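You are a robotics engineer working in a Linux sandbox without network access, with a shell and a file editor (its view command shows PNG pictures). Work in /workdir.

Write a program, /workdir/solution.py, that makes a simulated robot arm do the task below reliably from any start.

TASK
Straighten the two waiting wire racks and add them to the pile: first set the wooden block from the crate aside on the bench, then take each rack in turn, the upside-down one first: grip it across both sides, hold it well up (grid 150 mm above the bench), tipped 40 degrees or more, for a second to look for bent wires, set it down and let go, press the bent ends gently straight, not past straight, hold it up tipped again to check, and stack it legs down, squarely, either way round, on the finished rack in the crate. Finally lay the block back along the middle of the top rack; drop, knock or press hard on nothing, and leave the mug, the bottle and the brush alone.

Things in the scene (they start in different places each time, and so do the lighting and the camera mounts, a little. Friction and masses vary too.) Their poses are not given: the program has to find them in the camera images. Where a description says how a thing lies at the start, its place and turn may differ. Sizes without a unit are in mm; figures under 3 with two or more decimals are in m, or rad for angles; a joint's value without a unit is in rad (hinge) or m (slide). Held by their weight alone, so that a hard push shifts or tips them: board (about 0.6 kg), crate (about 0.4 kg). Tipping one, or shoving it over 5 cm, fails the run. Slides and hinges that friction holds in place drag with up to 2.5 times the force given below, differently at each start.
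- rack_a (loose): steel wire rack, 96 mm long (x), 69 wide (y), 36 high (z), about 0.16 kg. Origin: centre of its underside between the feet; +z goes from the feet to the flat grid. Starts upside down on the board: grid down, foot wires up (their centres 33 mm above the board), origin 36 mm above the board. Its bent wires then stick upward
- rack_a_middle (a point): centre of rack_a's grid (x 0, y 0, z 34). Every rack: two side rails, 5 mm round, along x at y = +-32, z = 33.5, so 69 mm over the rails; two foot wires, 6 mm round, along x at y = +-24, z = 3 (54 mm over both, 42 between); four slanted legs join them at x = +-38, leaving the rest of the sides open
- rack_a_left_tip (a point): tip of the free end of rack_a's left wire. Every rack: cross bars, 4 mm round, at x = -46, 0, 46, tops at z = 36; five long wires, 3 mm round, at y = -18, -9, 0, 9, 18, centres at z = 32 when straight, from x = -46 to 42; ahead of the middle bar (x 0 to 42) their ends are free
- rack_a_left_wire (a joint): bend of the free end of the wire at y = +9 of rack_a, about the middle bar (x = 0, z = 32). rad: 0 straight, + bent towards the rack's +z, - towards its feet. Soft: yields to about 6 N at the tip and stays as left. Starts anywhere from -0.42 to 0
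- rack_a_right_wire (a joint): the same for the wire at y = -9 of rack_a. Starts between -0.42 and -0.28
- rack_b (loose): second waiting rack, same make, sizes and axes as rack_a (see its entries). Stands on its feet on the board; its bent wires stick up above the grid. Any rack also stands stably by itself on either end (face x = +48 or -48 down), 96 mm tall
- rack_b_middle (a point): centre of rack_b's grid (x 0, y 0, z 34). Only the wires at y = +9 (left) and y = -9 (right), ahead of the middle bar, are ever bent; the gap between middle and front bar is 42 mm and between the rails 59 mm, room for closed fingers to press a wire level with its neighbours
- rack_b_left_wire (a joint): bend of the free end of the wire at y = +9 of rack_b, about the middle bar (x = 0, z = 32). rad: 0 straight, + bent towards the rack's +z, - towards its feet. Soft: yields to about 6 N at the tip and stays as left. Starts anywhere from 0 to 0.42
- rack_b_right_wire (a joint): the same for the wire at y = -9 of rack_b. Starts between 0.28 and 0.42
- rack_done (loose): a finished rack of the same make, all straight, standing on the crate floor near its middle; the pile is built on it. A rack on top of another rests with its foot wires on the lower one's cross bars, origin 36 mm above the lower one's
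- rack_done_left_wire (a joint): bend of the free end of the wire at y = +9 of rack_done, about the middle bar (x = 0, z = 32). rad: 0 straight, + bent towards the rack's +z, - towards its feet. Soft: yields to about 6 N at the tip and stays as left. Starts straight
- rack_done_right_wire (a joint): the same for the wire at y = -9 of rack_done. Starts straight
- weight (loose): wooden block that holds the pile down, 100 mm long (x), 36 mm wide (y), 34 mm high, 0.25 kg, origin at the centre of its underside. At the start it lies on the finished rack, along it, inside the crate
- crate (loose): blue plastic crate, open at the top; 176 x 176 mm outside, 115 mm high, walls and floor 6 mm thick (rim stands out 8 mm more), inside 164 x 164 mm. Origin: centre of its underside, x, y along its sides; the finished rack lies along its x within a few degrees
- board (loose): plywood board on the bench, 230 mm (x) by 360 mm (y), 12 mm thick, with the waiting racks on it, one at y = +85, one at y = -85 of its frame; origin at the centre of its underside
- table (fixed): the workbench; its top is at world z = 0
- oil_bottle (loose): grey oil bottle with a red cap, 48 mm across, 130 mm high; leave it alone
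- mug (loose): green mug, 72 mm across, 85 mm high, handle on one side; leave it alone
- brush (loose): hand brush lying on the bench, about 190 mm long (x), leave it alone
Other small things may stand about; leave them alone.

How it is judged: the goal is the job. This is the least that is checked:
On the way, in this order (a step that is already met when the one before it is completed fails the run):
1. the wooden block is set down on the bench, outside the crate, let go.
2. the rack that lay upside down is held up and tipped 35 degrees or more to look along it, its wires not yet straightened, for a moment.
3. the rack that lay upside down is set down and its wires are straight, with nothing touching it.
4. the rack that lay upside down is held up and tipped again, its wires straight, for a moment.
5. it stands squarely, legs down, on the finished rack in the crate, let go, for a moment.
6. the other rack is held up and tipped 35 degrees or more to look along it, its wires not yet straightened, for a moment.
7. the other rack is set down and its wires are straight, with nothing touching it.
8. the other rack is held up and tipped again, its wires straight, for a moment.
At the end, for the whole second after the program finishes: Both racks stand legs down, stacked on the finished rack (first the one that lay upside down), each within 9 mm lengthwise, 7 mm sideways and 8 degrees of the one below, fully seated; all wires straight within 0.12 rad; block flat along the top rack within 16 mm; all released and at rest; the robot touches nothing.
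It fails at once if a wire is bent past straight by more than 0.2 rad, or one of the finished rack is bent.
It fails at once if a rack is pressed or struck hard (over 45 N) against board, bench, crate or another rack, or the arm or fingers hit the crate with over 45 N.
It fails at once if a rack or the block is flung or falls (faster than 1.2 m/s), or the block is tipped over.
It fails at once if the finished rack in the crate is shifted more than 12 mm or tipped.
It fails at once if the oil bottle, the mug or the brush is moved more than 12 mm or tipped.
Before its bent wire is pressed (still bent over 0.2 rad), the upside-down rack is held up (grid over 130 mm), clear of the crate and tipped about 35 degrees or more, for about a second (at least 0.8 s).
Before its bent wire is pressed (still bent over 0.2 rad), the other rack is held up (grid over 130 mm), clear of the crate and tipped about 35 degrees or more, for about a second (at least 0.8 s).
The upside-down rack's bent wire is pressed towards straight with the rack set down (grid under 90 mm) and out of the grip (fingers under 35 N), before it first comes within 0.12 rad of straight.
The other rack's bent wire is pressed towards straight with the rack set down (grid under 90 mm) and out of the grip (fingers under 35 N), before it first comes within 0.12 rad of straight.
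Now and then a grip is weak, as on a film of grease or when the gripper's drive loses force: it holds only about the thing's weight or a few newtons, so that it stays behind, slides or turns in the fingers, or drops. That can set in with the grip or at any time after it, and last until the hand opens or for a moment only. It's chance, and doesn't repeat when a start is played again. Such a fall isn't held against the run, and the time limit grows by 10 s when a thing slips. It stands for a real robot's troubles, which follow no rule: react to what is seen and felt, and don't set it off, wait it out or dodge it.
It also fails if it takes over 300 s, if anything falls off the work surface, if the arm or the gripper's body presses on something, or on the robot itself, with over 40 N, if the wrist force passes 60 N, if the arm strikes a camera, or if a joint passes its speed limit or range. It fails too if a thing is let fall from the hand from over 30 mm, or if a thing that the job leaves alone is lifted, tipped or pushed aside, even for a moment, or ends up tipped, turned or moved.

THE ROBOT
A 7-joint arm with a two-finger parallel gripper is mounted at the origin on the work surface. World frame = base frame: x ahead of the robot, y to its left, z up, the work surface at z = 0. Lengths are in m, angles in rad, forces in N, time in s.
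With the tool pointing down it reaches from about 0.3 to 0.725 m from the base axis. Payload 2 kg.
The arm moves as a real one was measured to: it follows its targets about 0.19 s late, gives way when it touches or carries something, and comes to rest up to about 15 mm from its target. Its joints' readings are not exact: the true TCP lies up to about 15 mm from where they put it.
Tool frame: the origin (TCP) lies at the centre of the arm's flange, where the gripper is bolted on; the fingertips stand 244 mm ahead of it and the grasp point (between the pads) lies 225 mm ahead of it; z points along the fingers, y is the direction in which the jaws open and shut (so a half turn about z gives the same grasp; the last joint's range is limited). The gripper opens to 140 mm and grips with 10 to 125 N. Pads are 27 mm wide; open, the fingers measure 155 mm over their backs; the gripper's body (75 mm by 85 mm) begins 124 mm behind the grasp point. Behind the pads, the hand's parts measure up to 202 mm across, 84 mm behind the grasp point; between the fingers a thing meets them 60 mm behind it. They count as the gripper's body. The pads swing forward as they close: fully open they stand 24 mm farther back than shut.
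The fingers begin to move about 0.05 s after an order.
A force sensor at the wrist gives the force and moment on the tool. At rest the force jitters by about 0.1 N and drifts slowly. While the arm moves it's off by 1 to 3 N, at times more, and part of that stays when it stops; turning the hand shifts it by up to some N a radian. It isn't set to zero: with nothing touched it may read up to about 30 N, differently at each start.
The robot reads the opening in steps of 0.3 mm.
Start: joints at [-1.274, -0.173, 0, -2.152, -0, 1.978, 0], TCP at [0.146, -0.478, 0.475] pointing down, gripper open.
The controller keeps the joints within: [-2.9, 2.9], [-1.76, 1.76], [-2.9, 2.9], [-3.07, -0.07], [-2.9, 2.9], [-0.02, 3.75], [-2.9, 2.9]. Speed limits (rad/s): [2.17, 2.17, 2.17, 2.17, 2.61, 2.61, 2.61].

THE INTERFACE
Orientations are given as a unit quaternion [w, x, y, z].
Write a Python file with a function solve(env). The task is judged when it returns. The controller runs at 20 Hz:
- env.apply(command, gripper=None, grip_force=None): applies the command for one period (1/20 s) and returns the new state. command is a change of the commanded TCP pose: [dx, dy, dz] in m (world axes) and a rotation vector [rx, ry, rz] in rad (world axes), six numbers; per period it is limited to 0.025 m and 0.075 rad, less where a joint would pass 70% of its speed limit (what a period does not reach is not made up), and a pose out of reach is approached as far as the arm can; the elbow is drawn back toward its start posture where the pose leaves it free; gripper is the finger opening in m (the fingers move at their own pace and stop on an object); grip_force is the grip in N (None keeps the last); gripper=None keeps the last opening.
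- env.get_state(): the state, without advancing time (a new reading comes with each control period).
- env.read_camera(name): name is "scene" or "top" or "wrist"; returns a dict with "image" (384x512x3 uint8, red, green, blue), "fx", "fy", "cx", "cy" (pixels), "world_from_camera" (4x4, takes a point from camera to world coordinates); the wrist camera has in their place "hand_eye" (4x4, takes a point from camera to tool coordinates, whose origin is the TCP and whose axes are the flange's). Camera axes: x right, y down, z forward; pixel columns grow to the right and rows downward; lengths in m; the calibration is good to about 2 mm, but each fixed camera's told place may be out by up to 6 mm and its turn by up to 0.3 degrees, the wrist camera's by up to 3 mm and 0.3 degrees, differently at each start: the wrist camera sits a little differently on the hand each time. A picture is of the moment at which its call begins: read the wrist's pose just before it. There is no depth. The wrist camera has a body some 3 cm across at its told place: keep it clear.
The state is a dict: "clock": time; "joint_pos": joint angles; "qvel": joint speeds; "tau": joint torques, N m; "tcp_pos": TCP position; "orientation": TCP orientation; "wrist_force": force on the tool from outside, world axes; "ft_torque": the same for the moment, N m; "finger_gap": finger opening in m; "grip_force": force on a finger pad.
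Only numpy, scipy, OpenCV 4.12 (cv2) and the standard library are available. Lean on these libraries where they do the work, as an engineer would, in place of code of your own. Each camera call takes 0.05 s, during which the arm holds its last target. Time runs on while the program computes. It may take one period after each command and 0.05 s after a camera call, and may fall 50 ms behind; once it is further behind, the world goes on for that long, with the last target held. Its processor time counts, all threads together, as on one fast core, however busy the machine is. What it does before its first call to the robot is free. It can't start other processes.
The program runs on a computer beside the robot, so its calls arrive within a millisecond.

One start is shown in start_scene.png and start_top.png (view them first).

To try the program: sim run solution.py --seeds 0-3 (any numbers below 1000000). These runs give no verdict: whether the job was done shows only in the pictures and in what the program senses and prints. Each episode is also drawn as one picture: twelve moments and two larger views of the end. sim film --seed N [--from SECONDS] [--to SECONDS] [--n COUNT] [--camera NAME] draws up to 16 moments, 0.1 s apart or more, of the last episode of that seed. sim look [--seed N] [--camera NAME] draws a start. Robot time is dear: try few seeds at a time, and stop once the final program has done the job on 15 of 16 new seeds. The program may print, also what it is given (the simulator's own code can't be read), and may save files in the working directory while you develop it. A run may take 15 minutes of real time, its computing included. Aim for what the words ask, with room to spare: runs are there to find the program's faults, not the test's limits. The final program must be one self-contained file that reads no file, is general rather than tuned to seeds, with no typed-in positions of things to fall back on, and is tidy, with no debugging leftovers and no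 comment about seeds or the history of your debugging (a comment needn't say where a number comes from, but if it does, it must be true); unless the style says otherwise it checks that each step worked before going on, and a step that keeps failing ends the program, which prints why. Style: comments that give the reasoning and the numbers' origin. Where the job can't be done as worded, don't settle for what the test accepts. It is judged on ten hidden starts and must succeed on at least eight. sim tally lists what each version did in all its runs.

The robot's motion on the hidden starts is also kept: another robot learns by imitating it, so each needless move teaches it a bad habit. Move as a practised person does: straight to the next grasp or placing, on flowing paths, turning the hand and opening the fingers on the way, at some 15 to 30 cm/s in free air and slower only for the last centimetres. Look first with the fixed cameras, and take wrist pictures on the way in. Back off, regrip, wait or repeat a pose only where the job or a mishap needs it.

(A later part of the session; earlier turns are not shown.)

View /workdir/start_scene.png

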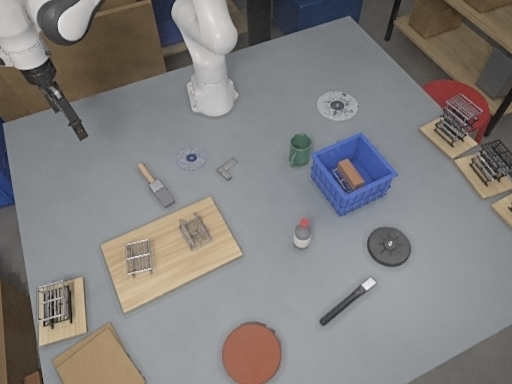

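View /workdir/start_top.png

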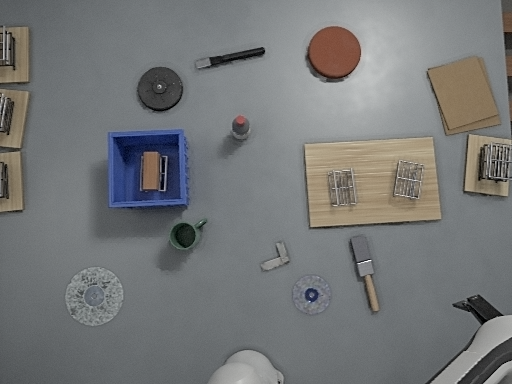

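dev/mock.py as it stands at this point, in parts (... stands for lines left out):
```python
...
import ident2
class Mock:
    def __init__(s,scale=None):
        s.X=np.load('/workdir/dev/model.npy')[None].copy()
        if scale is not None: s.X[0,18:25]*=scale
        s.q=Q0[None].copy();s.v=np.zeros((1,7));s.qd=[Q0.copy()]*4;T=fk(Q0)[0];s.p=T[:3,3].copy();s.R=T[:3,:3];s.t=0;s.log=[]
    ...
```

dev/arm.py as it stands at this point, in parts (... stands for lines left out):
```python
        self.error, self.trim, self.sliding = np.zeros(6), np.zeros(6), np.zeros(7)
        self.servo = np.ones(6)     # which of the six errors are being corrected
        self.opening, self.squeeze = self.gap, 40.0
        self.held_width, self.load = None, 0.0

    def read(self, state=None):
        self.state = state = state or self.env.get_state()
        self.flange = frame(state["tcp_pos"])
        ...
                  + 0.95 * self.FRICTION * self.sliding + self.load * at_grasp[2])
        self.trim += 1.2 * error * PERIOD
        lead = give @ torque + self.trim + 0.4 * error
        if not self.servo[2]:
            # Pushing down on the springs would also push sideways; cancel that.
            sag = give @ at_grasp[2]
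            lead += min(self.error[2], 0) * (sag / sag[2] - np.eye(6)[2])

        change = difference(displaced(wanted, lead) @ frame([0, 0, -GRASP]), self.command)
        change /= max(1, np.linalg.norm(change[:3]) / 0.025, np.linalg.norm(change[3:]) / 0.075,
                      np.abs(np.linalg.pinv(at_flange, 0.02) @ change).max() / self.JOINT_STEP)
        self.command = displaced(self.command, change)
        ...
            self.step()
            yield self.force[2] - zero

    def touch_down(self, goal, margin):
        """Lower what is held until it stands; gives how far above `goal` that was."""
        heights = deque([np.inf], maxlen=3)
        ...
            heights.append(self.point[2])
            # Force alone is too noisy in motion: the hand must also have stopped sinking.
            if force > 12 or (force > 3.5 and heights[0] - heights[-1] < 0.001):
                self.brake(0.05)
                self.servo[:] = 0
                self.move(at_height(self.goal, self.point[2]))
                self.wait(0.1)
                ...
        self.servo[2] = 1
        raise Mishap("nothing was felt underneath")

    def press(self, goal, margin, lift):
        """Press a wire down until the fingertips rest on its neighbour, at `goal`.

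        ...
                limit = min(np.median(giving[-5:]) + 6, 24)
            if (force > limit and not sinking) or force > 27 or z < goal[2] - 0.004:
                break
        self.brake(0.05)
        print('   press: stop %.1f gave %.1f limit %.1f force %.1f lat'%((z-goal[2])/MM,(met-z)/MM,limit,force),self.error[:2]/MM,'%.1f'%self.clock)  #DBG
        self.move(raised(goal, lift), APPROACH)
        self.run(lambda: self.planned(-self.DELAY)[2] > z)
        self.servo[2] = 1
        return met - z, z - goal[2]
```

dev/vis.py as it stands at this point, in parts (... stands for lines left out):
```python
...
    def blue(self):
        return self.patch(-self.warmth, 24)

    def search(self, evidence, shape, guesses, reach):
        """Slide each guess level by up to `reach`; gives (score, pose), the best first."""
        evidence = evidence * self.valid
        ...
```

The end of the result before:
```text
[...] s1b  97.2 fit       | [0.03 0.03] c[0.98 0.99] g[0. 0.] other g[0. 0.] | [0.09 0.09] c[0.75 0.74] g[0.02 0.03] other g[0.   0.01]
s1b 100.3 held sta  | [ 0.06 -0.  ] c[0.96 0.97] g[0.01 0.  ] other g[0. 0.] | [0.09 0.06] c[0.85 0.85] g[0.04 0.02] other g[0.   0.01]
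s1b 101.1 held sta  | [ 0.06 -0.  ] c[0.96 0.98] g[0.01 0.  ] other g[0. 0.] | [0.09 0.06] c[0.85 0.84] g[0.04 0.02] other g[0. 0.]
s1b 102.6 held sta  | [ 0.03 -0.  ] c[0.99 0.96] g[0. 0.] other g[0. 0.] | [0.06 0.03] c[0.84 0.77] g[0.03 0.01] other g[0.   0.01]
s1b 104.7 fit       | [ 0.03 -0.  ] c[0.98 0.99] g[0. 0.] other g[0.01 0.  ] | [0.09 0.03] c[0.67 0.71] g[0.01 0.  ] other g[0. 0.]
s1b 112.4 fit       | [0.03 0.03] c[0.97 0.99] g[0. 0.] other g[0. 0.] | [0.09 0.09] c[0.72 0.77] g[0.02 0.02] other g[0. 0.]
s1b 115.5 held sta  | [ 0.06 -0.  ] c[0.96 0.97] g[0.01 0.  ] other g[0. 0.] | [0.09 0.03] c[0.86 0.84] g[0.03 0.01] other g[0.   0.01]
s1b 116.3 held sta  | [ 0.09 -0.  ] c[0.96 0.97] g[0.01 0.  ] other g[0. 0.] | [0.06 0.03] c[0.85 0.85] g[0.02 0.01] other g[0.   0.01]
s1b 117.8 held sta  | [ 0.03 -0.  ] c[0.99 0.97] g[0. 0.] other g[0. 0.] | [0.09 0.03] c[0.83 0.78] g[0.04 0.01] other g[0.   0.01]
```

```bash
cd /workdir; cat > dev/ed.py <<'E'
def sub(fn,old,new,count=1):
    s=open('/workdir/dev/'+fn).read(); assert old in s,(fn,old); open('/workdir/dev/'+fn,'w').write(s.replace(old,new) if count==0 else s.replace(old,new,count))
def between(fn,a,b,new):
    s=open('/workdir/dev/'+fn).read(); i=s.index(a); j=s.index(b,i); open('/workdir/dev/'+fn,'w').write(s[:i]+new+s[j:])
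E
cat > dev/e1.py <<'E'
from ed import *
# ---- arm
sub('arm.py','''        if not self.servo[2]:
            # Pushing down on the springs would also push sideways; cancel that.
            sag = give @ at_grasp[2]
            lead +=''','''        sag = give @ at_grasp[2]
        self.stiffness = 1 / sag[2]
        if not self.servo[2]:
            # Pushing down on the springs would also push sideways; cancel that.
            lead +=''')
sub('arm.py','''        self.held_width, self.load = None, 0.0

    def read''','''        self.held_width, self.load = None, 0.0      # load: upward force to add, N
        self.stiffness = 0.0                        # downwards, N/m

    def read''')
between('arm.py','    def touch_down','    def press','''    def ease_off(self, seconds):
        """Stop where the hand is and let the push fade; moving off under load would drag."""
        self.load += min(self.error[2], 0) * self.stiffness
        self.goal, self.strokes, self.end = at_height(self.planned(), self.point[2]), [], self.time
        self.servo[:] = self.error[2] = 0
        for self.load in np.linspace(self.load, 0, round(seconds / PERIOD) + 1)[1:]:
            self.step()

    def touch_down(self, goal, margin):
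        """Lower what is held until it stands; gives how far above `goal` that was."""
        heights = deque([np.inf], maxlen=3)
        for force in self.creep_down(goal, margin, 0.030):
            heights.append(self.point[2])
            # Force alone is too noisy in motion: the hand must also have stopped sinking.
            if force > 15 or (force > 3.5 and heights[0] - heights[-1] < 0.001):
                self.ease_off(0.1)
                return self.point[2] - goal[2]
        self.servo[2] = 1
        raise Mishap("nothing was felt underneath")

''')
sub('arm.py','def press(self, goal, margin, lift):','def press(self, goal, margin):')
sub('arm.py','''        self.brake(0.05)
        print('   press''','''        print('   press''')
between('arm.py','        self.move(raised(goal, lift), APPROACH)','        return met - z','''        self.ease_off(0.3)
        self.servo[:] = 1
''')
# ---- job
sub('job.py','BENDS = np.arange(-0.45, 0.46, 0.05)','BENDS = np.linspace(-0.45, 0.45, 31)')
between('job.py','        for end in (0, 1) if self.free_end','    def wires','''        likely = np.flatnonzero(BENDS * self.bend_sign > -0.1)
        for end in (0, 1) if self.free_end is None else (self.free_end,):
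            pose = self.pose @ frame(yaw=end * np.pi)
            for wire in (0, 1):
                others = Shape([*rack_wires(()), free_end(1 - wire, 0)])
                others = view.render(others, pose, window, 0.01)
                bent = [view.render(Shape([free_end(wire, BENDS[k])]), pose, window, 0.01) for k in likely]
                near = valid & (cv2.dilate(np.max(bent, axis=0), disc(7)) > 0.1)
                if near.sum() > 100:
                    fits = np.array([correlation(blur(np.maximum(others, b), view.SOFTNESS)[near],
                                                 seen[near]) for b in bent])
                    self.misfit[end, wire, likely] += np.log(1 - np.maximum(fits, 0) ** 2)

''')
sub('job.py','seen = view.crop(view.steel, window)[valid]','seen = view.crop(view.steel, window)')
sub('job.py','''        bends = BENDS * (1 if self.press_rest == FEET else -1)
        gain = self.misfit[:, :, [len(BENDS) // 2]] - self.misfit
        gain[:, :, bends < -0.11] = -np.inf
''','''        bends = BENDS * self.bend_sign
        gain = self.misfit[:, :, [len(BENDS) // 2]] - self.misfit
        gain[:, :, bends < -0.1] = -np.inf
        if self.pressed:
            gain -= 1.5 * np.abs(bends)             # a wire felt to be level needs clear evidence
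''')
sub('job.py','''        self.name = "upside''','''        self.bend_sign = 1 if self.rest == FEET else -1
        self.name = "upside''')
sub('job.py','''        score, seen = view.refine(dark, Shape(solids=[p - (0, 0, GRASP) for p in pads(gap, 60)]),
                                  frame((0, 0, GRASP)), (0.004, 0.004, 0.004, 0, 0, 0))
        if score > 0.85:
            self.mount_error = frame((0, 0, GRASP) - seen[:3, 3])''','''        score, seen = view.refine(dark, Shape(solids=[p - (0, 0, GRASP) for p in pads(gap, 60)]),
                                  frame((0, 0, GRASP)), (0.004, 0.004, 0.004, 0, 0, 0))
        if score > 0.85:
            # Measured: this fit puts the fingertips 2.5 mm nearer than where they touch things.
            self.mount_error = frame((0, 0, GRASP - 0.0025) - seen[:3, 3])''')
sub('job.py','''        if thing is not self.block and thing.rest in (FEET, BACK) and self.on_board(thing):''','''        upright = view.flange[2, 2] < -0.98
        if upright and thing is not self.block and thing.rest in (FEET, BACK) and self.on_board(thing):''')
sub('job.py','''        score, pose = self.fit(view, view.steel, self.pile_shape(), self.pile, reach)
''','''        # Seen from straight above, a full pile is too dense to show its distance or its lean.
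        spread = (0.005, 0.005, 0.001, 0, 0, 0.02) if len(self.layers) > 2 else RESTING
        score, pose = self.fit(view, view.steel, self.pile_shape(), self.pile, reach, spread)
''')
between('job.py','        score, pose = view.refine(evidence, thing.shape, before, spread)','    def in_crate','''        score, pose = unmoved = view.refine(evidence, thing.shape, before, spread)
        if score < 0.7 or slipped(pose):
            # It can only have turned about the line between the pads, and slid.
            guesses = [turned(before, Rotation.from_euler("y", a, degrees=True), GRASP * UP)
                       for a in range(-96, 97, 8)]
            score, pose = max([view.refine(evidence, thing.shape, guess, LOOSE)
                               for _, guess in view.search(evidence, thing.shape, guesses, 0.02)[:3]]
                              + [unmoved], key=lambda fit: fit[0])
        c=difference(pose,before);print('   held %.2f'%score,'%.1f'%self.arm.clock,pose[:3,3]/MM,'moved %.1f turned'%(np.linalg.norm(c[:3])/MM),c[3:]/DEG,'gap %.1f f %.0f'%(self.arm.gap/MM,self.arm.state['grip_force']))  #DBG
        # Against a cluttered background a small change is more likely the fit's error.
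        if score > 0.8 or (slipped(pose) and score > view.match(evidence, thing.shape, before) + 0.2):
            thing.in_hand = pose
        view.pose = world
        LOG.notes.append((len(LOG.pics)-1,'held '+thing.name,view.pose,view.flange@pose,score))  #DBG
        thing.pose = view.flange @ thing.in_hand
        return view, slipped(thing.in_hand)

''')
sub('vis.py','    def search(self','''    def match(self, evidence, shape, pose):
        window = self.window(shape, pose, 14)
        valid = self.crop(self.valid, window) > 0
        return correlation(self.render(shape, pose, window)[valid], self.crop(evidence, window)[valid])

    def search(self''')
sub('job.py','''        arm.run(lead=0.25)
        arm.wait(0.5''','''        arm.run(lead=0.4)
        arm.wait(0.5''')
between('job.py','    def pick(self','        arm.move(grasp(), APPROACH)','''    def pick(self, thing, grip, heading, tilt, hover=0.05, spare=0.032):
        arm, before = self.arm, thing.pose
        point, width = grip

        def grasp():
            return np.array([*apply(thing.pose, point), heading + difference(thing.pose, before)[5], tilt])

        view = self.approach(thing, raised(grasp(), hover), min(width + spare, 0.14))
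''')
sub('job.py','''        elif not thing.checked:
            thing.see_wires(view)''','''        elif not thing.checked and thing.rest in (FEET, BACK):
            thing.see_wires(view)''')
sub('job.py','''        # 0.12 rad is allowed, and the readings come in steps of 0.05.
        rack.checked = rack.pressed = rack.wires()[1].max() < 0.125''','''        rack.checked = rack.pressed = rack.wires()[1].max() < 0.1      # 0.12 rad is allowed''')
sub('job.py','''        slipped = self.see_held(rack)[1]
        self.set_down(rack, goal(), 0.02 if slipped else margin)''','''        view, slipped = self.see_held(rack)
        # The arm's height error changes with the hand's tilt.
        self.set_down(rack, goal(), 0.02 if slipped else margin + 0.01 * abs(tilt))
        if not rack.pressed and rack.rest == rack.press_rest:
            pass''')
sub('job.py','''
        if not rack.pressed and rack.rest == rack.press_rest:
            pass''','')
sub('job.py','view, slipped = self.see_held(rack)\n        # The','_, slipped = self.see_held(rack)\n        # The')
between('job.py','        def press(end, wire):','    def turn_plan','''        def press(end, wire, height):
            # Shut, the fingertips are 27 x 15 mm, and the wires' neighbours 15 mm apart. Turned
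            # a little, they bear on the bent wire near its tip and on the straight middle wire
            # further back, and can never pass between two wires. x = 24 is between the cross bars.
            side = 1 - 2 * wire
            spot = rack.pose @ frame(yaw=end * np.pi) @ frame((0.024, side * 0.0056, 0), side * 8 * DEG)
            goal = np.array([*spot[:2, 3], rack.pose[2, 3] + level + reach,
                             heading_along(spot[:, 0], heading), 0.0])
            arm.move(at_height(goal, max(arm.goal[2], goal[2] + height)), APPROACH)
            if arm.gap > 0.01:
                arm.run(lambda: arm.point[2] > hover[2] - 0.006)
                arm.opening, arm.squeeze = 0.0, 25.0
                arm.wait(1, lambda: arm.gap < 0.02)
            arm.run(lead=0.2)
            gave, above = arm.press(goal, min(height, 0.019))
            arm.move(raised(goal, 0.022), APPROACH)
            if abs(above) > 0.004:
                raise Mishap(f"the fingers stopped {above / MM:.0f} mm from the level of the wires")
            return gave

        def look_again():
            arm.run(lambda: arm.planned()[2] > arm.goal[2] - 0.016)
            self.locate(self.look(), rack, 0.008)

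        rack.forget_wires()
        # The wire at y = -9 starts at least 10 mm up: if nothing gives, it is the wrong end.
        if rack.untouched and press(end, 1, 0.022) < 0.005:
            end, bends = 1 - end, np.ones(2)
            arm.move(at_height(arm.goal, hover[2]), APPROACH)
            look_again()
            press(end, 1, clear - level)
        for wire in (0,) if rack.untouched else (1, 0):
            rack.untouched, rack.free_end = False, end
            if bends[wire] > 0.04:
                if arm.gap < 0.01:
                    look_again()
                press(end, wire, 0.022)
        rack.pressed = True
        if rack.rest == BACK:
            arm.move(at_height(arm.goal, hover[2]), APPROACH)
        arm.run(lambda: arm.point[2] > arm.goal[2] - 0.010)

''')
sub('job.py','''            grip = RAIL_GRIP if rack.rest == FEET else FOOT_GRIP
            return grip, heading_along(pose[:, 0], sideways), -TIP, np.pi / 2 - TIP''','''            (_, _, z), width = RAIL_GRIP if rack.rest == FEET else FOOT_GRIP
            heading = heading_along(pose[:, 0], sideways)
            # Gripped 12 mm towards the hand, both wires' tips show beside the knuckles.
            x = 0.012 * np.cos(heading - bearing(pose[:, 0]))
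            return ((x, 0, z), width), heading, -TIP, np.pi / 2 - TIP''')
sub('job.py','''        if rack.rest == END and arm.goal[2] < rack.pose[2, 3] + 0.03:
            arm.opening = 0.11      # it swings over the standing rack with the fingers either side
            arm.move(raised(arm.goal, 0.03), APPROACH)
        self.pick(rack, grip, heading, tilt, 0.03 if rack.rest == END else 0.045)
''','''        if rack.rest == END:
            # The hand swings over the standing rack with its fingers wide on either side.
            arm.move(at_height(arm.goal, max(arm.goal[2], rack.pose[2, 3] + 0.03)), APPROACH)
            self.pick(rack, grip, heading, tilt, 0.03, 0.044)
        else:
            self.pick(rack, grip, heading, tilt, 0.042)
''')
sub('job.py','FLY = 0.21 ','FLY = 0.215')
sub('job.py','''        arm.move(raised(goal(), 0.045), LIFT)
        arm.run(lead=0.3)''','''        arm.move(raised(goal(), 0.04), LIFT)
        arm.run(lead=0.4)''')
E
python3 dev/e1.py; sh dev/mk.sh; sim run dev/t.py --seeds 1-3
```

```text
seed 1: ran (113.45 s)
  peaks (forces smoothed over 0.04 s; joint_speed as a share of its limit): {'wrist_N': 21.43, 'joint_speed': 0.55}
  printed:
    tag 2074
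    survey [0.5367 0.3757] [array([ 0.5408, -0.1615]), array([ 0.5354, -0.3328])] [array([0.6648, 0.0269, 0.125 ])] [0.539  0.1093 0.    ] [-2.259  -2.5326 -0.5806]
       fit 0.99 lean 0.0 block 4.2 [ 20.4361 -15.7646  -4.3871] [557.073  357.3142  54.6129]
       fit 0.77 lean 2.2 pile 4.2 [ 15.0866 -11.3812  -5.292 ] [551.7235 361.6976  18.708 ] 6.3
       grasp err [ 0.6537 -0.1817 -0.274 ] [-0.0649  0.0045  0.1607] 5.4
       held 0.99 8.4 [ -3.5764   0.7309 233.5387] moved 5.5 turned [-0.6362 -0.7902  0.9693] gap 34.8 f 41
       touch -2.7 [-0.438  -0.1549] [0.0926 0.042  0.0083] 9.8
       fit 0.92 lean 1.5    fit 0.53 lean 1.8 glance
       fit 0.95 lean 1.6 upside-down rack 12.2 [-0.9019 -0.8737 -0.3966] [ 552.2312 -179.8613   30.0876]
       grasp err [-0.5107  0.0043 -0.5312] [0.0688 0.0272 0.0086] 13.1
       held 0.67 16.8 [ -1.6195   0.17   237.667 ] moved 2.9 turned [-3.0051  0.7578  0.3945] gap 51.8 f 40
       held 0.68 17.5 [ -1.303    0.1775 237.7068] moved 2.7 turned [-2.9865 -0.1913  0.5553] gap 51.8 f 40
       hold: tip 50 grid z 196
       held 0.97 18.9 [ -2.2222   0.778  237.0403] moved 3.8 turned [-1.506   0.8859 -0.1783] gap 51.8 f 40
       touch 4.0 [-1.579   1.5361] [0.0634 0.2397 0.0338] 19.9
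       fit 0.93 lean 1.3 upside-down rack 20.2 [-1.3178 -0.7543 -2.4888] [ 553.8464 -185.4583   31.6294]
       wires 0 [0.45 0.45] [ 1.17    0.6909  0.0782 -0.1516]
       press: stop -0.1 gave 16.7 limit 18.9 force 28.8 lat [0.7882 2.2938] 23.0
       fit 0.93 lean 1.9 upside-down rack 23.7 [0.4229 1.201  0.3614] [ 554.2693 -184.2574   31.9908]
       press: stop -0.2 gave 8.1 limit 18.3 force 18.3 lat [0.402  1.2144] 26.2
       fit 0.96 lean 2.1 upside-down rack 28.1 [-4.6163  0.2411 -5.0652] [ 549.653  -184.0163   26.9256]
       grasp err [-1.8029 -1.9116 -0.4523] [ 0.0731 -0.0346 -0.047 ] 28.9
       held 0.91 31.2 [  5.9358   0.2328 240.6489] moved 3.1 turned [-0.1565  2.0765 -0.0101] gap 51.8 f 41
       held 0.91 32.0 [  5.7633   0.192  240.2898] moved 0.4 turned [ 0.0311  0.2032 -0.0179] gap 51.8 f 41
       hold: tip 53 grid z 188
       wires 0 [-0.    0.06] [0.     0.0522 0.     0.    ]
       held 0.78 33.2 [  7.02     0.5565 243.9306] moved 3.9 turned [-0.0476 -0.7091  0.0044] gap 51.8 f 41
       touch 3.3 [-0.9023  1.2834] [0.4938 0.1456 0.0073] 34.8
       fit 0.81 lean 1.5 upside-down rack 36.9 [-12.3069  -3.3217  -8.5401] [ 542.8852 -188.9362   56.8016]
       grasp err [-1.0086 -0.6175 -2.7226] [-0.1034  0.4488 -0.1236] 38.6
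       held 0.80 42.1 [ -0.0968   0.3691 243.5603] moved 3.0 turned [-0.2194  1.5212 -0.1553] gap 66.4 f 43
       fit 0.95 lean 2.4 pile 42.2 [-6.4049 -0.4186  5.4424] [545.3186 361.279   24.1504] 12.5
       held 0.84 43.0 [ -0.1559   0.5426 243.4433] moved 2.9 turned [-0.5451  1.743  -0.1057] gap 66.4 f 43
       fit 0.93 lean 1.1 pile 43.1 [1.3844 1.8024 2.8383] [546.703  363.0814  26.9887] 12.7
       touch 1.0 [-3.2726 -1.4795] [-0.1079  0.5176 -0.1411] 44.3
       STACKED 0.88 [ 0.6448  0.4369 38.6268] -0.8 deg 44.6
       fit 0.97 lean 2.8    fit 0.53 lean 1.3 glance
       fit 0.96 lean 2.2 standing rack 48.5 [ 0.3913 -1.1245  4.0697] [ 540.4957 -351.1267   31.1733]
       grasp err [-0.1791 -0.4221 -1.1174] [-0.02    0.1174  0.093 ] 49.3
       held 0.77 51.6 [  0.6563   0.5853 239.545 ] moved 1.9 turned [-0.0686  0.6306  0.0734] gap 66.7 f 41
       held 0.76 52.4 [  0.402    0.552  239.2952] moved 1.9 turned [0.0845 0.2887 0.1219] gap 66.7 f 41
       hold: tip 50 grid z 217
       held 0.97 53.8 [ -0.2574   0.5746 237.8287] moved 3.1 turned [-1.3283 -0.3221  0.0791] gap 66.7 f 41
       touch 2.9 [-0.6237  0.4059] [0.0706 0.0139 0.1199] 55.0
       fit 0.95 lean 1.9 standing rack 55.2 [ 0.2368  0.5746 -1.164 ] [ 508.953  -318.7777   32.9011]
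       wires 0 [0.06 0.3 ] [ 0.2845  4.0267  0.5283 -1.8704]
       press: stop -1.0 gave 13.5 limit 17.8 force 17.9 lat [-2.1902 -2.0383] 58.2
       fit 0.97 lean 2.0 standing rack 59.0 [-0.3038 -0.1483  0.1305] [ 508.6492 -318.9259   33.0316]
       press: stop -1.1 gave 2.4 limit 20.0 force 20.6 lat [ 0.2105 -0.4717] 61.8
       fit 0.98 lean 1.7 standing rack 63.2 [-1.9787 -0.9929 -1.7336] [ 506.6704 -319.9188   31.298 ]
       grasp err [-1.2654 -0.8409  0.4182] [ 0.3049 -0.1193 -0.0626] 64.0
       held 0.90 66.2 [ -6.1979   0.1187 238.5579] moved 1.4 turned [-0.4201 -1.3215 -0.015 ] gap 66.4 f 41
       held 0.90 67.0 [ -6.0317   0.1409 238.8714] moved 0.4 turned [-0.0347 -0.0796  0.007 ] gap 66.4 f 41
       hold: tip 51 grid z 216
       wires 0 [0.06 0.  ] [0.27 0.   0.   0.  ]
       held 0.77 70.0 [ -6.5563   0.3616 238.4265] moved 0.7 turned [-0.5027 -0.6451  0.1034] gap 66.4 f 41
       fit 0.89 lean 0.6 pile 70.2 [ 6.4327 -4.9163 -0.7735] [553.9729 359.6185  65.2995] -167.9
       held 0.78 70.7 [ -6.2444   0.3417 239.4162] moved 0.6 turned [-0.0777 -0.1813 -0.219 ] gap 66.4 f 41
       fit 0.89 lean 0.8 pile 70.8 [-0.9884  5.2567 -0.5491] [552.9846 364.8752  64.7504] -168.1
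       touch 0.3 [-2.0415 -1.5756] [-0.2504  0.4104 -0.1224] 72.1
       STACKED 0.91 [-2.9583 -0.2069 38.8339] -0.7 deg 72.5
       fit 1.00 lean 0.0 block 74.5 [ 0.6328 -1.9323 -0.6253] [540.1134 107.4774  13.6873]
       grasp err [-1.3117 -0.0425 -0.6223] [0.0338 0.1627 0.0301] 75.3
       held 0.99 77.5 [ -1.8465   0.7062 235.0471] moved 2.0 turned [-0.7422  0.5631  0.2223] gap 34.4 f 41
       fit 0.87 lean 0.0 pile 77.6 [ 4.4227 -5.6539 -2.86  ] [559.5254 360.4813  97.9043] 12.1
       held 0.98 77.8 [ -2.7378   0.3519 235.4721] moved 1.0 turned [ 1.8187  3.5524 -0.861 ] gap 34.4 f 41
       fit 0.89 lean 0.0 pile 77.8 [-4.6754 -1.5989 -0.5353] [554.85   358.8824  97.369 ] 7.8
       touch -3.6 [-1.2178 -0.2105] [-0.0563  0.1663  0.0159] 79.2
       fit 0.85 lean 0.0 block 80.0 [-23.2322  -6.9534  -3.2284] [532.8653 352.1505 125.5193]
       fit 0.84 lean 0.0 pile 80.2 [-5.0342 -2.8223 -1.987 ] [549.8158 356.0601  95.382 ] 3.8
       BLOCK [-17.1718  -2.7811  30.1374] -1.5 deg
    80.2 s, block: it does not lie along the middle of the pile
       fit 0.97 lean 0.0    fit 0.83 lean 0.0    FOUND 0.97 feet [522.762 352.05  117.092] lean 0.0
       fit 0.96 lean 0.0 block 81.7 [ 0.4292 -0.0761 -0.3788] [523.1912 351.9739 116.7133]
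       grasp err [-0.9467 -0.1004 -0.2081] [-0.0076  0.0571 -0.0519] 82.5
       held 0.99 83.7 [ -1.3595   0.7397 238.5434] moved 2.0 turned [ 2.376  34.0147 -2.9346] gap 35.4 f 38
    83.7 s, block: it turned in the fingers
       held 0.99 84.0 [ -1.7514   0.4132 237.9542] moved 0.8 turned [ 0.1354  1.3372 -0.5839] gap 35.4 f 38
       held 1.00 85.8 [ -0.7488   0.8907 241.9469] moved 4.1 turned [ 0.0075 -2.4168  0.4821] gap 35.4 f 38
       touch -6.4 [ 0.1184 -0.5044] [-0.0179  0.0461 -0.0515] 87.4
       fit 0.99 lean 0.0 block 88.5 [3.7434 2.1213 4.4147] [542.6737 111.8893  15.    ]
       grasp err [ 0.2843 -0.726  -1.0239] [-0.0824  0.9869 -0.0816] 89.3
       held 0.99 91.4 [  1.9061   0.7597 233.8289] moved 1.6 turned [-0.6434 -0.0028  0.0543] gap 34.8 f 41
       fit 0.75 lean 0.0 pile 91.5 [ 7.7165  4.5713 -3.5223] [557.5323 360.6313  91.8597] 13.1
       held 0.99 91.7 [  2.2117   0.7019 233.4235] moved 0.5 turned [ 0.0939 -1.0956  0.1463] gap 34.8 f 41
       fit 0.54 lean 0.0 pile 91.8 [-10.0995  10.1615  -0.4062] [547.4328 370.7928  91.4535] 25.9
       held 0.99 92.2 [  1.9707   0.8243 234.0538] moved 0.7 turned [ 0.1011  1.2415 -0.3205] gap 34.8 f 41
       fit 0.94 lean 0.0 pile 92.3 [-2.4926 -3.5614  0.5479] [555.0397 357.0699  92.4075] 7.4
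       touch 8.7 [-1.9529 -1.3113] [-0.1503  0.3519  0.0135] 93.2
       fit 0.72 lean 0.0 block 94.0 [-28.2982   4.4443  -1.9597] [528.7497 362.8487 134.1974]
       fit 0.68 lean 0.0 pile 94.2 [ 4.4212 -2.988   0.5234] [559.4609 354.0819  92.9309] 0.3
       BLOCK [-25.3292   9.1098  41.7899] 7.4 deg
    94.2 s, block: it does not lie along the middle of the pile
       fit 0.93 lean 0.0    FOUND 0.93 feet [510.3744 593.3134  60.524 ] lean 0.0
       fit 0.68 lean 0.0 block 96.4 [ -5.8627  27.4904 -24.4242] [504.5117 620.8038  36.0998]
       grasp err [ 0.8306  1.8763 -0.0087] [ 0.1809 -0.0663 -0.0788] 97.5
    98.2 s, block: the fingers closed to 11 mm, not 36
       fit 0.70 lean 0.0    fit 0.65 lean 0.0    FOUND 0.70 feet [393.7893 819.6578  37.9808] lean 0.0
       fit 0.41 lean 0.0 block 101.5 [ 15.5058 -29.304  -15.7   ] [409.2951 790.3538  22.2808]
    101.5 s, block: it is not where it should be
       fit 0.58 lean 0.0    fit 0.58 lean 0.0    FOUND 0.58 feet [157.0958 797.2621  44.234 ] lean 0.0
       fit 0.62 lean 0.0    fit 0.62 lean 0.0    FOUND 0.62 feet [159.2366 796.906   45.1756] lean 0.0
       fit 0.59 lean 0.0 block 106.2 [-20.689   16.3139   7.8472] [138.5476 813.2199  53.0228]
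       grasp err [ 0.5597 16.9386  3.9294] [-0.3628  1.3387  0.2694] 108.5
    109.2 s, block: the fingers closed to 11 mm, not 36
       fit 0.62 lean 0.0    fit 0.00 lean 0.0    FOUND 0.62 feet [-75.9763 808.2613  38.5791] lean 0.0
       fit 0.41 lean 0.0 block 112.2 [-15.6526   5.905   12.5613] [-91.6289 814.1663  51.1405]
    112.2 s, block: it is not where it should be
    Stopped: the block keeps going wrong; last, it is not where it should be
seed 2: ran (89.8 s)
  peaks (forces smoothed over 0.04 s; joint_speed as a share of its limit): {'wrist_N': 24.89, 'joint_speed': 0.57}
  printed:
    tag 545
    survey [0.5426 0.2833] [array([ 0.4559, -0.1712]), array([ 0.4825, -0.3413])] [array([ 0.7443, -0.0045,  0.125 ])] [0.6199 0.0124 0.    ] [-2.753  -0.2222 -1.6695]
       fit 0.99 lean 0.0 block 3.9 [ 3.5992 -9.0809 -2.9066] [546.1073 276.8848  56.0934]
       fit 0.86 lean 0.6 pile 4.0 [  5.2    -12.0675  -1.1925] [547.7081 273.8983  22.8075] -26.0
       grasp err [-0.3175 -0.3137 -0.2448] [0.0353 0.125  0.0087] 5.0
       held 1.00 8.2 [ -3.0808   0.2506 233.837 ] moved 3.5 turned [-0.8975 -0.5202  0.2493] gap 34.8 f 40
       touch -1.1 [-0.4554 -0.5399] [-0.0077  0.0412  0.1169] 9.6
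       fit 0.93 lean 2.4    fit 0.67 lean 5.6 glance
       fit 0.94 lean 2.1 upside-down rack 11.9 [ 8.0049 -2.4716  0.2702] [ 459.1071 -180.0447   28.5297]
       grasp err [-1.1481 -0.0861 -0.5456] [0.0749 0.0604 0.0375] 12.8
       held 0.69 16.4 [ -6.2489   0.4247 239.6875] moved 5.6 turned [-2.1293  3.2583 -0.1758] gap 51.8 f 40
       held 0.69 17.1 [ -5.8597   0.4198 238.6891] moved 5.5 turned [-1.8465  1.8961 -0.2081] gap 51.8 f 40
       hold: tip 50 grid z 195
       held 0.97 18.6 [ -6.3238   0.2664 235.5595] moved 7.4 turned [-1.2515  0.7798 -0.1297] gap 51.8 f 40
       touch 5.7 [-1.584  0.923] [ 0.1627  0.1713 -0.2039] 19.6
       fit 0.95 lean 1.8 upside-down rack 19.9 [-0.949   0.2086 -1.9331] [ 502.6158 -186.6121   32.3303]
       wires 1 [-0.09  0.45] [ 0.     -0.0771  0.0719 -0.1369]
       press: stop -0.8 gave 0.9 limit 20.0 force 20.6 lat [-0.4929 -0.0693] 23.1
       fit 0.97 lean 2.4 upside-down rack 23.8 [ 0.7791  0.4747 -1.0014] [ 503.395  -186.1374   31.3289]
       press: stop 0.2 gave 13.0 limit 20.3 force 20.9 lat [1.7567 1.5764] 26.8
       fit 0.96 lean 1.7 upside-down rack 27.5 [-0.2652 -0.8405  0.8159] [ 503.1298 -186.9779   32.1449]
       press: stop -0.4 gave 7.9 limit 18.4 force 18.8 lat [-0.2522  1.0258] 29.9
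       fit 0.95 lean 1.5 upside-down rack 31.9 [-5.9306 -0.2654 -4.9951] [ 497.1992 -187.2433   27.1498]
       grasp err [-0.2723  0.1559 -0.5969] [-0.0421  0.0686  0.0192] 32.8
       held 0.92 35.1 [  5.596   -0.0173 243.0434] moved 2.4 turned [0.082  1.7824 0.16  ] gap 51.8 f 41
       held 0.95 35.8 [  5.6471  -0.0152 243.1893] moved 0.2 turned [-0.0253 -0.0568  0.03  ] gap 51.8 f 41
       hold: tip 52 grid z 185
       wires 0 [-0. -0.] [0. 0. 0. 0.]
       held 0.84 37.0 [  6.1392  -0.0888 244.2671] moved 1.2 turned [-0.6718 -0.0088  0.7466] gap 51.8 f 41
       touch 1.0 [-0.597   1.0667] [ 0.4362  0.0079 -0.2   ] 38.7
       fit 0.63 lean 1.1 upside-down rack 40.9 [-12.1462  -1.792   -8.9898] [ 491.635  -189.9483   54.2879]
       grasp err [-0.0404 -1.0288 -2.0496] [-0.2398  0.297  -0.0124] 41.9
       held 0.73 45.0 [ -2.2896   0.0158 241.9672] moved 3.6 turned [-0.2792  1.0282 -0.1319] gap 66.4 f 43
       fit 0.95 lean 0.7 pile 45.1 [2.1068 3.0671 3.2119] [549.8149 276.9654  26.0194] -25.6
       held 0.82 45.9 [ -2.7113  -0.1581 240.2026] moved 2.6 turned [0.4504 1.254  0.4796] gap 66.4 f 43
       fit 0.96 lean 1.3 pile 46.0 [-7.3905  3.2554  0.6537] [542.4244 280.2208  26.6731] -25.7
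       touch 1.9 [-2.3872 -0.8935] [-0.1303  0.3958  0.0483] 47.1
       STACKED 0.90 [ 1.1165  1.3844 36.7867] -0.6 deg 47.5
       fit 0.95 lean 2.4    fit 0.56 lean 1.3 glance
       fit 0.95 lean 2.0 standing rack 51.0 [-0.9784 -0.6738  3.6621] [ 477.3251 -347.9708   31.3079]
       grasp err [-1.1727  0.011  -0.7922] [-0.0331  0.179   0.162 ] 51.9
       held 0.79 54.1 [ -0.6196   0.4475 239.0797] moved 2.0 turned [-1.3767 -0.216   0.2396] gap 66.7 f 41
       held 0.77 55.0 [ -0.5795   0.4659 239.173 ] moved 1.9 turned [-1.3244 -0.1667  0.1976] gap 66.7 f 41
       hold: tip 50 grid z 216
       held 0.92 56.4 [ -1.2586   0.3119 238.0368] moved 2.9 turned [-1.0835 -0.4353  0.2879] gap 66.7 f 41
       touch 2.9 [-0.5112  0.1806] [ 0.0471 -0.0306  0.0855] 57.5
       fit 0.95 lean 1.3 standing rack 57.9 [ 0.5323  0.7212 -1.4715] [ 475.1454 -345.7337   32.6967]
       wires 0 [0.06 0.36] [ 0.43    3.4328  0.1916 -2.6321]
       press: stop -0.8 gave 16.5 limit 17.9 force 18.3 lat [-2.3099 -2.5621] 60.9
       fit 0.97 lean 1.7 standing rack 61.5 [-0.5322 -0.6701  0.2426] [ 474.6132 -346.4037   32.9393]
       press: stop -1.1 gave 7.1 limit 24.0 force 24.4 lat [-0.0128 -1.0041] 64.5
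       fit 0.97 lean 1.3 standing rack 66.0 [-1.9381 -0.4962 -1.8877] [ 472.6751 -346.8999   31.0516]
       grasp err [-1.4127 -0.7357  0.4147] [ 0.2923 -0.094  -0.0665] 66.8
    67.7 s, standing rack: it slipped in the fingers
       fit 0.97 lean 1.8    fit 0.70 lean 7.0    fit 0.55 lean 4.0    fit 0.59 lean 4.6    FOUND 0.97 feet [ 477.2924 -345.976    31.0912] lean 0.0
       fit 0.96 lean 1.5 standing rack 71.3 [-2.2826 -0.9817 -1.4201] [ 475.0098 -346.9576   29.6711]
       grasp err [-0.356   0.7914  0.2773] [ 0.2042 -0.1033 -0.0311] 72.1
       held 0.88 74.3 [ -6.8248   0.0076 237.6051] moved 2.5 turned [-0.7575 -1.1625 -0.364 ] gap 66.7 f 41
       held 0.88 75.2 [ -6.8144   0.0239 237.4825] moved 0.1 turned [-0.0963 -0.2077 -0.1039] gap 66.7 f 41
       hold: tip 51 grid z 218
       wires 0 [0.06 0.  ] [0.3603 0.     0.     0.    ]
       held 0.72 78.0 [ -6.9844   0.0121 238.1422] moved 0.7 turned [ 0.4047 -0.6457  0.1556] gap 66.7 f 41
       fit 0.97 lean 0.4 pile 78.1 [ 5.8497 -3.091   1.128 ] [549.6394 278.4749  66.2699] 153.8
       held 0.70 78.7 [ -6.8563   0.1325 238.6286] moved 1.2 turned [ 0.3835 -0.4172  0.1141] gap 66.7 f 41
       fit 0.96 lean 0.4 pile 78.8 [-0.7918  2.5641 -1.4969] [548.8476 281.039   64.773 ] 153.5
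       touch -0.5 [-2.0792 -1.0709] [-0.0453  0.4389 -0.1285] 80.1
       STACKED 0.89 [-4.5202 -3.0296 36.1782] -0.7 deg 80.5
       fit 1.00 lean 0.0 block 82.5 [ 1.3559 -2.5463 -2.9095] [621.6963  10.3996  12.9595]
       grasp err [-1.0408  0.4199 -1.1942] [0.0812 0.1657 0.0633] 83.3
       held 0.99 85.5 [ -3.4555   0.1867 234.772 ] moved 3.6 turned [-0.3719  1.44    0.1906] gap 34.8 f 40
       fit 0.90 lean 0.0 pile 85.7 [ 4.6598 -5.9321 -4.1317] [555.3789 276.1719  96.3371] -26.6
       held 0.99 85.8 [ -3.4326   0.0743 234.4679] moved 0.3 turned [ 0.4911 -0.6546  0.1317] gap 34.4 f 40
       fit 0.92 lean 0.0 pile 86.0 [-1.025   0.7642  0.969 ] [554.3539 276.9361  97.3061] -25.9
       touch -3.3 [-1.8489  0.189 ] [-0.0688  0.2015  0.1325] 87.4
       fit 0.99 lean 0.0 block 88.2 [ 0.374  -0.5443 -0.3653] [556.6134 276.2216 128.6409]
       fit 0.96 lean 0.0 pile 88.3 [ 0.2389 -0.5843  4.6081] [554.5928 276.3519 101.9142] -27.1
       BLOCK [ 1.8578  0.8052 26.7267] 0.7 deg
    Done.
seed 3: ran (131.29 s, 0.09 s of it while the program computed)
  peaks (forces smoothed over 0.04 s; joint_speed as a share of its limit): {'wrist_N': 22.86, 'joint_speed': 0.56}
  printed:
    tag 6600
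    survey [0.4759 0.352 ] [array([ 0.5089, -0.4157]), array([ 0.482 , -0.2439])] [array([ 0.843 , -0.1882,  0.125 ]), array([ 0.6988, -0.0247,  0.125 ])] [ 0.4984 -0.04    0.    ] [-0.9558 -0.9294  0.115 ]
       fit 0.99 lean 0.0 block 4.0 [12.8573 -2.2817  5.8633] [488.8344 344.3984  64.8633]
       fit 0.87 lean 3.3 pile 4.1 [8.595  7.0011 7.6663] [484.5721 353.6812  31.6663] 3.2
       grasp err [0.2018 0.0973 0.3758] [-0.0308  0.0646 -0.0355] 5.1
       held 0.99 8.6 [ -3.3527   1.6877 241.7598] moved 8.3 turned [-7.6801 -2.0669  0.4366] gap 34.1 f 40
       touch 0.8 [-0.6649 -0.063 ] [0.0215 0.0363 0.0719] 9.8
       fit 0.93 lean 2.1    fit 0.69 lean 6.9 glance
       fit 0.94 lean 2.9 upside-down rack 12.7 [4.1607 1.5814 1.8633] [ 511.8659 -418.6081   30.4959]
       grasp err [-0.3163 -0.2137 -0.6882] [-0.0084  0.1283  0.0066] 13.5
       held 0.85 17.2 [ -3.8695   0.4994 237.4166] moved 4.8 turned [-1.2034  1.2203  0.046 ] gap 51.8 f 40
       held 0.84 18.0 [ -3.8761   0.4614 237.3537] moved 0.1 turned [-0.1434 -0.2192 -0.0078] gap 51.8 f 40
       hold: tip 50 grid z 202
       held 0.93 19.5 [ -4.0034   0.3168 236.7978] moved 0.6 turned [-0.7547 -0.0687 -0.1337] gap 51.8 f 40
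       touch 5.0 [-1.205   0.1211] [-0.0874  0.2172 -0.0547] 20.6
       fit 0.95 lean 2.0 upside-down rack 20.9 [-1.3759  0.4131 -3.4064] [ 475.6058 -394.463    32.1323]
       wires 0 [0.06 0.24] [ 0.2767 -0.1274  0.1697 -2.0677]
       press: stop -0.2 gave 15.2 limit 13.4 force 13.8 lat [2.0196 1.6902] 23.6
       fit 0.95 lean 2.1 upside-down rack 24.2 [0.7887 0.4041 0.8334] [ 476.3944 -394.059    32.9657]
       press: stop -1.1 gave 5.7 limit 20.1 force 20.4 lat [0.5205 0.1208] 27.1
       fit 0.95 lean 1.8 upside-down rack 28.9 [-5.3765  1.0881 -4.7489] [ 471.0179 -392.9708   28.2168]
       grasp err [-2.6854 -0.453  -0.278 ] [ 0.0214 -0.0104  0.0434] 29.9
       held 0.89 32.1 [  7.0453  -0.1216 243.7548] moved 0.7 turned [-0.7351  1.5599  0.4797] gap 51.5 f 41
       held 0.89 32.9 [  7.2881  -0.0964 244.0874] moved 0.4 turned [-0.0185 -0.3111  0.09  ] gap 51.5 f 41
       hold: tip 52 grid z 184
       wires 0 [-0. -0.] [0. 0. 0. 0.]
       held 0.48 34.4 [ -6.7862   2.8376 245.1944] moved 14.4 turned [-1.3514 12.8142  3.6278] gap 51.5 f 41
       touch -2.6 [-0.4022  1.0128] [ 0.3588 -0.0338 -0.0927] 36.4
       fit 0.77 lean 3.2 upside-down rack 38.3 [-7.6886  0.5716 -3.6277] [ 469.0957 -394.6387   56.7529]
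       grasp err [-2.2593 -0.7881 -0.2999] [ 0.5681 -0.3587 -0.0994] 39.0
       held 0.84 43.2 [ -0.8727   0.2337 238.1393] moved 0.9 turned [-1.2443  0.6775  0.0501] gap 66.7 f 43
       fit 0.95 lean 1.6 pile 43.3 [-5.8106 -3.7516 -4.4764] [478.7616 349.9296  27.1899] 4.1
       held 0.77 44.1 [ -0.1558   0.2515 238.7186] moved 0.9 turned [ 0.1092  0.698  -0.1881] gap 66.7 f 43
       fit 0.97 lean 1.3 pile 44.2 [-2.3525  2.7026  1.2563] [476.4091 352.6322  28.4461] 4.4
       touch -0.3 [-1.828 -1.446] [-0.2856  0.4591  0.0253] 45.5
       STACKED 0.87 [ 2.1571  1.4511 36.5883] -0.5 deg 45.8
       fit 0.94 lean 2.6    fit 0.60 lean 5.5 glance
       fit 0.95 lean 2.3 standing rack 49.2 [-0.2321 -0.9043  3.6762] [ 483.8006 -246.0251   31.3685]
       grasp err [-0.7434  0.3258 -0.5382] [ 0.0423  0.0817 -0.0487] 50.1
       held 0.88 52.7 [  0.8553   0.2099 238.9363] moved 2.2 turned [-0.7676  0.7401  0.0624] gap 66.7 f 41
       held 0.88 53.5 [  0.7556   0.1734 238.5789] moved 0.4 turned [ 0.0492 -0.1718 -0.0013] gap 66.7 f 41
       hold: tip 50 grid z 216
       held 0.95 55.0 [  0.4624   0.121  238.0304] moved 0.6 turned [-0.3688  0.0095 -0.0586] gap 66.7 f 41
       touch 2.7 [-0.6126  0.2418] [0.0215 0.002  0.1509] 56.1
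       fit 0.94 lean 1.4 standing rack 56.4 [ 0.1136  0.4123 -0.0515] [ 495.1175 -262.5048   34.0226]
       wires 0 [0.06 0.3 ] [ 0.4565  6.5197  0.     -2.0178]
       press: stop -2.3 gave 14.9 limit 21.6 force 22.1 lat [-2.0993 -2.5101] 59.6
       fit 0.97 lean 1.3 standing rack 60.4 [ 0.0096 -0.2474 -0.9171] [ 495.1272 -262.7522   33.1055]
       press: stop -1.2 gave 3.7 limit 20.0 force 20.3 lat [ 0.5889 -0.1628] 63.2
       fit 0.96 lean 1.2 standing rack 64.6 [-1.7531 -0.978  -1.2295] [ 493.3741 -263.7302   31.8761]
       grasp err [-1.1916 -0.8841  0.2859] [ 0.2251 -0.0129 -0.0724] 65.4
       held 0.96 67.7 [ -7.2649  -0.2105 239.0999] moved 1.3 turned [-0.6799 -1.0743  0.1343] gap 66.4 f 41
       held 0.96 68.5 [ -7.2746  -0.2028 239.1152] moved 0.0 turned [-0.0176 -0.0165 -0.0003] gap 66.4 f 41
       hold: tip 51 grid z 216
       wires 0 [0.03 0.  ] [0.1334 0.     0.     0.    ]
       held 0.79 71.2 [ -7.7179  -0.1401 238.8436] moved 0.5 turned [-0.2623 -0.8799  0.0871] gap 66.4 f 41
       fit 0.90 lean 0.2 pile 71.2 [ 4.2392 -4.3944  1.5347] [484.1205 349.6118  65.1026] -176.0
       held 0.67 72.2 [ -7.5965  -0.0191 239.9308] moved 0.9 turned [-0.0242 -0.4209 -0.0867] gap 66.4 f 41
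       fit 0.95 lean 0.5 pile 72.3 [-1.5009  4.1841 -1.2766] [482.6196 353.7959  63.826 ] -176.1
       touch 0.7 [-2.412  -1.7195] [-0.2487  0.4614 -0.0733] 73.5
       STACKED 0.87 [-5.7424 -0.9543 36.3523] -0.2 deg 73.9
       fit 1.00 lean 0.0 block 76.3 [ 0.9737 -1.1894 -5.0071] [500.0477 -41.0868  12.8122]
       grasp err [-1.0913  0.1641 -0.5122] [0.0283 0.1084 0.0097] 77.2
       held 0.99 80.0 [ -2.7842   0.1151 233.7613] moved 3.2 turned [ 0.1507  3.0609 -0.4061] gap 34.4 f 41
       fit 0.89 lean 0.0 pile 80.1 [ 5.8356 -6.4424 -1.0271] [491.5378 348.9211  99.1881] 4.1
       held 0.99 80.2 [ -2.1316   0.0017 234.9756] moved 1.4 turned [ 1.356  -0.8223  0.1847] gap 34.4 f 41
       fit 0.75 lean 0.0 pile 80.3 [-6.8857  0.3389 -0.7803] [484.6521 349.26    98.4077] -2.4
       touch -5.9 [-0.4161  0.3173] [0.0739 0.0939 0.0769] 82.0
       fit 0.87 lean 0.0 block 82.8 [-21.6153  -2.6461  -1.6478] [463.4691 346.2872 125.8069]
       fit 0.84 lean 0.0 pile 82.9 [ 1.1816 -2.0088 -4.1144] [485.8337 347.2512  94.2934] -2.6
       BLOCK [-22.2962  -1.9955  31.5136] -3.1 deg
    82.9 s, block: it does not lie along the middle of the pile
       fit 0.97 lean 0.0    fit 0.83 lean 0.0    FOUND 0.97 feet [455.6418 347.468  123.0302] lean 0.0
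       fit 0.97 lean 0.0 block 84.3 [0.0717 0.1211 0.3016] [455.7135 347.5892 123.3318]
       grasp err [-0.7165 -0.536  -0.103 ] [-0.077  -0.0223 -0.0617] 85.2
       held 0.97 86.2 [ -0.3848   1.6957 234.727 ] moved 2.4 turned [-2.808  -3.5558  2.4866] gap 34.8 f 40
       fit 0.84 lean 0.0 pile 86.2 [-6.8477  0.7619 -3.4319] [478.986  348.0132  90.8615] -0.4
       touch 14.6 [ 1.5073 -0.908 ] [-0.0598  0.079   0.027 ] 88.5
       fit 0.94 lean 0.0 block 89.4 [-21.3711   1.3107  -8.1716] [456.1203 350.2419 132.2856]
       fit 0.79 lean 0.0 pile 89.5 [ 1.2071 -2.8007  0.6822] [480.1931 345.2125  91.5436] 0.4
       BLOCK [-24.0329   5.2167  40.742 ] 0.3 deg
    89.5 s, block: it does not lie along the middle of the pile
       fit 0.96 lean 0.0    fit 0.74 lean 0.0    FOUND 0.96 feet [453.4708 349.9213 127.4205] lean 0.0
       fit 0.97 lean 0.0 block 91.0 [ 0.3614 -0.1292  0.2473] [453.8322 349.7922 127.6678]
       grasp err [-0.1225 -0.3186  1.4511] [ 0.003  -0.0936  0.1936] 91.8
       held 0.99 93.0 [-10.876   -0.5737 247.7875] moved 16.6 turned [ 0.5375 32.756  -0.4215] gap 33.8 f 46
    93.0 s, block: it turned in the fingers
       held 0.99 93.3 [-13.1231  -0.205  253.8465] moved 6.5 turned [-1.1685 -3.0094  0.5032] gap 33.8 f 46
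       held 1.00 95.6 [-13.8057  -0.1291 255.6541] moved 1.9 turned [ 0.8559  3.7313 -0.2311] gap 33.8 f 46
       touch -1.0 [-1.0584 -0.397 ] [-0.0077  0.0997 -0.0066] 97.0
       fit 0.99 lean 0.0 block 98.0 [ 3.1216  1.293  -0.4351] [502.6121 -38.2683  15.5391]
       grasp err [ 0.3257 -0.2747 -1.4612] [0.1167 0.911  0.0763] 98.8
       held 0.99 101.5 [  2.8341   0.267  236.1498] moved 2.6 turned [ 0.6432  3.7835 -0.4932] gap 34.4 f 41
       fit 0.60 lean 0.0 pile 101.6 [ 0.4481  4.33   -0.9366] [480.6413 349.5424  90.607 ] 8.8
       held 0.99 101.8 [  2.8525   0.1794 236.6504] moved 0.5 turned [ 0.8852  0.6472 -0.0799] gap 34.4 f 41
       fit 0.56 lean 0.0 pile 101.8 [-13.282    1.122    0.4044] [466.9112 346.3345  91.948 ] -6.8
       held 0.99 102.2 [  3.0499   0.3341 236.9478] moved 0.4 turned [ 0.2654  0.9505 -0.4109] gap 34.4 f 41
       fit 0.67 lean 0.0 pile 102.3 [-23.5985  -2.0593  -0.4436] [456.5947 343.1531  91.1001] 4.6
    102.3 s, block: the pile is not to be seen
       held 0.99 102.7 [  2.9836   0.3465 236.7146] moved 0.2 turned [-0.191  -0.2643  0.0036] gap 34.4 f 41
       held 0.99 105.0 [  2.6211   0.0697 235.385 ] moved 1.4 turned [-1.1889 -3.3708  0.7893] gap 34.4 f 41
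       touch -1.9 [-2.1118  0.1539] [0.0639 0.278  0.0835] 106.5
       fit 0.99 lean 0.0 block 107.2 [ 0.488  -0.2881 -1.2342] [501.0512 -40.4144  13.9052]
       grasp err [-0.2299  0.249   1.3247] [ 0.0546 -0.0379 -0.1742] 108.1
       held 0.99 110.8 [ -0.4812   0.8432 234.3769] moved 1.3 turned [-2.6223 -1.2154  0.1071] gap 34.4 f 41
       fit 0.60 lean 0.0 pile 110.9 [ 0.5863  4.1048 -0.9123] [480.7794 349.3173  90.6314] 9.1
       held 0.99 111.0 [ -0.2281   1.4013 234.7505] moved 0.7 turned [-2.0517 -0.5502  0.2447] gap 34.4 f 41
       fit 0.54 lean 0.0 pile 111.2 [-11.9319   1.0128   0.3403] [468.2612 346.2253  91.884 ] -6.5
       held 0.99 111.5 [  0.1899   1.5035 235.6472] moved 1.0 turned [ 0.3833 -0.327   0.033 ] gap 34.4 f 41
       fit 0.63 lean 0.0 pile 111.5 [-20.3701  -1.7675   0.3126] [459.823  343.445   91.8562] 7.4
    111.5 s, block: the pile is not to be seen
       held 0.99 111.8 [  0.5757   1.6297 234.9044] moved 0.8 turned [-0.3967 -2.3548  0.161 ] gap 34.4 f 41
       held 0.99 114.2 [ -0.1345   1.2024 235.3794] moved 1.0 turned [ 0.6699  3.6858 -0.5828] gap 34.4 f 41
       touch -2.9 [-0.5734  0.2373] [0.0317 0.0018 0.0977] 115.6
       fit 0.99 lean 0.0 block 116.3 [-0.0547  0.6063  0.0491] [498.9177 -39.5941  14.1684]
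       grasp err [-0.1193  0.0358  1.1179] [ 0.043  -0.0095  0.0205] 117.2
       held 0.99 119.8 [ -0.4888   0.2396 234.5641] moved 0.9 turned [-0.4201  0.7523 -0.0118] gap 34.4 f 41
       fit 0.61 lean 0.0 pile 120.0 [ 0.379   3.9485 -0.7546] [480.5721 349.1609  90.789 ] 9.0
       held 0.99 120.1 [ -1.1048   0.0085 234.9349] moved 0.8 turned [ 1.2029  3.216  -0.5293] gap 34.4 f 41
       fit 0.62 lean 0.0 pile 120.2 [-0.2484 -0.0192 -0.6637] [479.9448 345.1933  90.8799] 4.3
       held 0.99 120.5 [ -0.9066   0.1417 234.3351] moved 0.6 turned [-0.496  -1.5457  0.1249] gap 34.4 f 41
       fit 0.65 lean 0.0 pile 120.7 [-22.7342  -1.6242  -0.237 ] [457.459  343.5883  91.3066] 4.7
    120.7 s, block: the pile is not to be seen
       held 0.99 121.0 [ -0.8097   0.1463 234.176 ] moved 0.2 turned [ 0.3161 -0.3624 -0.1027] gap 34.4 f 41
       held 0.99 123.5 [ -0.2538   0.0558 234.823 ] moved 0.9 turned [-0.4143 -1.7453  0.4559] gap 34.4 f 41
       touch -2.3 [-1.3733 -0.0304] [0.0564 0.1478 0.0861] 124.8
       fit 0.99 lean 0.0 block 125.5 [ 0.4809 -0.5215 -0.8694] [500.2803 -40.4578  13.8722]
       grasp err [-0.183  -0.1011  1.1061] [ 0.0727 -0.0159  0.1061] 126.4
       held 0.99 129.1 [ -0.6137   0.2207 233.842 ] moved 1.7 turned [-0.6684 -0.5464  0.2912] gap 34.4 f 41
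       fit 0.60 lean 0.0 pile 129.2 [ 0.573   4.0035 -0.7249] [480.7661 349.216   90.8188] 9.3
       held 0.99 129.3 [ -0.9484  -0.0271 234.293 ] moved 0.6 turned [ 1.1672  2.3964 -0.3837] gap 34.4 f 41
       fit 0.61 lean 0.0 pile 129.4 [-0.4362 -0.3227 -0.546 ] [479.7569 344.8898  90.9976] 4.4
       held 0.99 129.8 [ -1.4211   0.0606 234.2366] moved 0.5 turned [-0.3939  2.4251 -0.2553] gap 34.4 f 41
       fit 0.64 lean 0.0 pile 129.9 [-21.1407  -1.8361   0.4076] [459.0524 343.3763  91.9512] 7.6
    129.9 s, block: the pile is not to be seen
    Stopped: the block keeps going wrong; last, the pile is not to be seen
seed 1 drawn, picture: /workdir/pics/film_9_1.png
seed 2 drawn, picture: /workdir/pics/film_9_2.png
seed 3 drawn, picture: /workdir/pics/film_9_3.png
3 run
```

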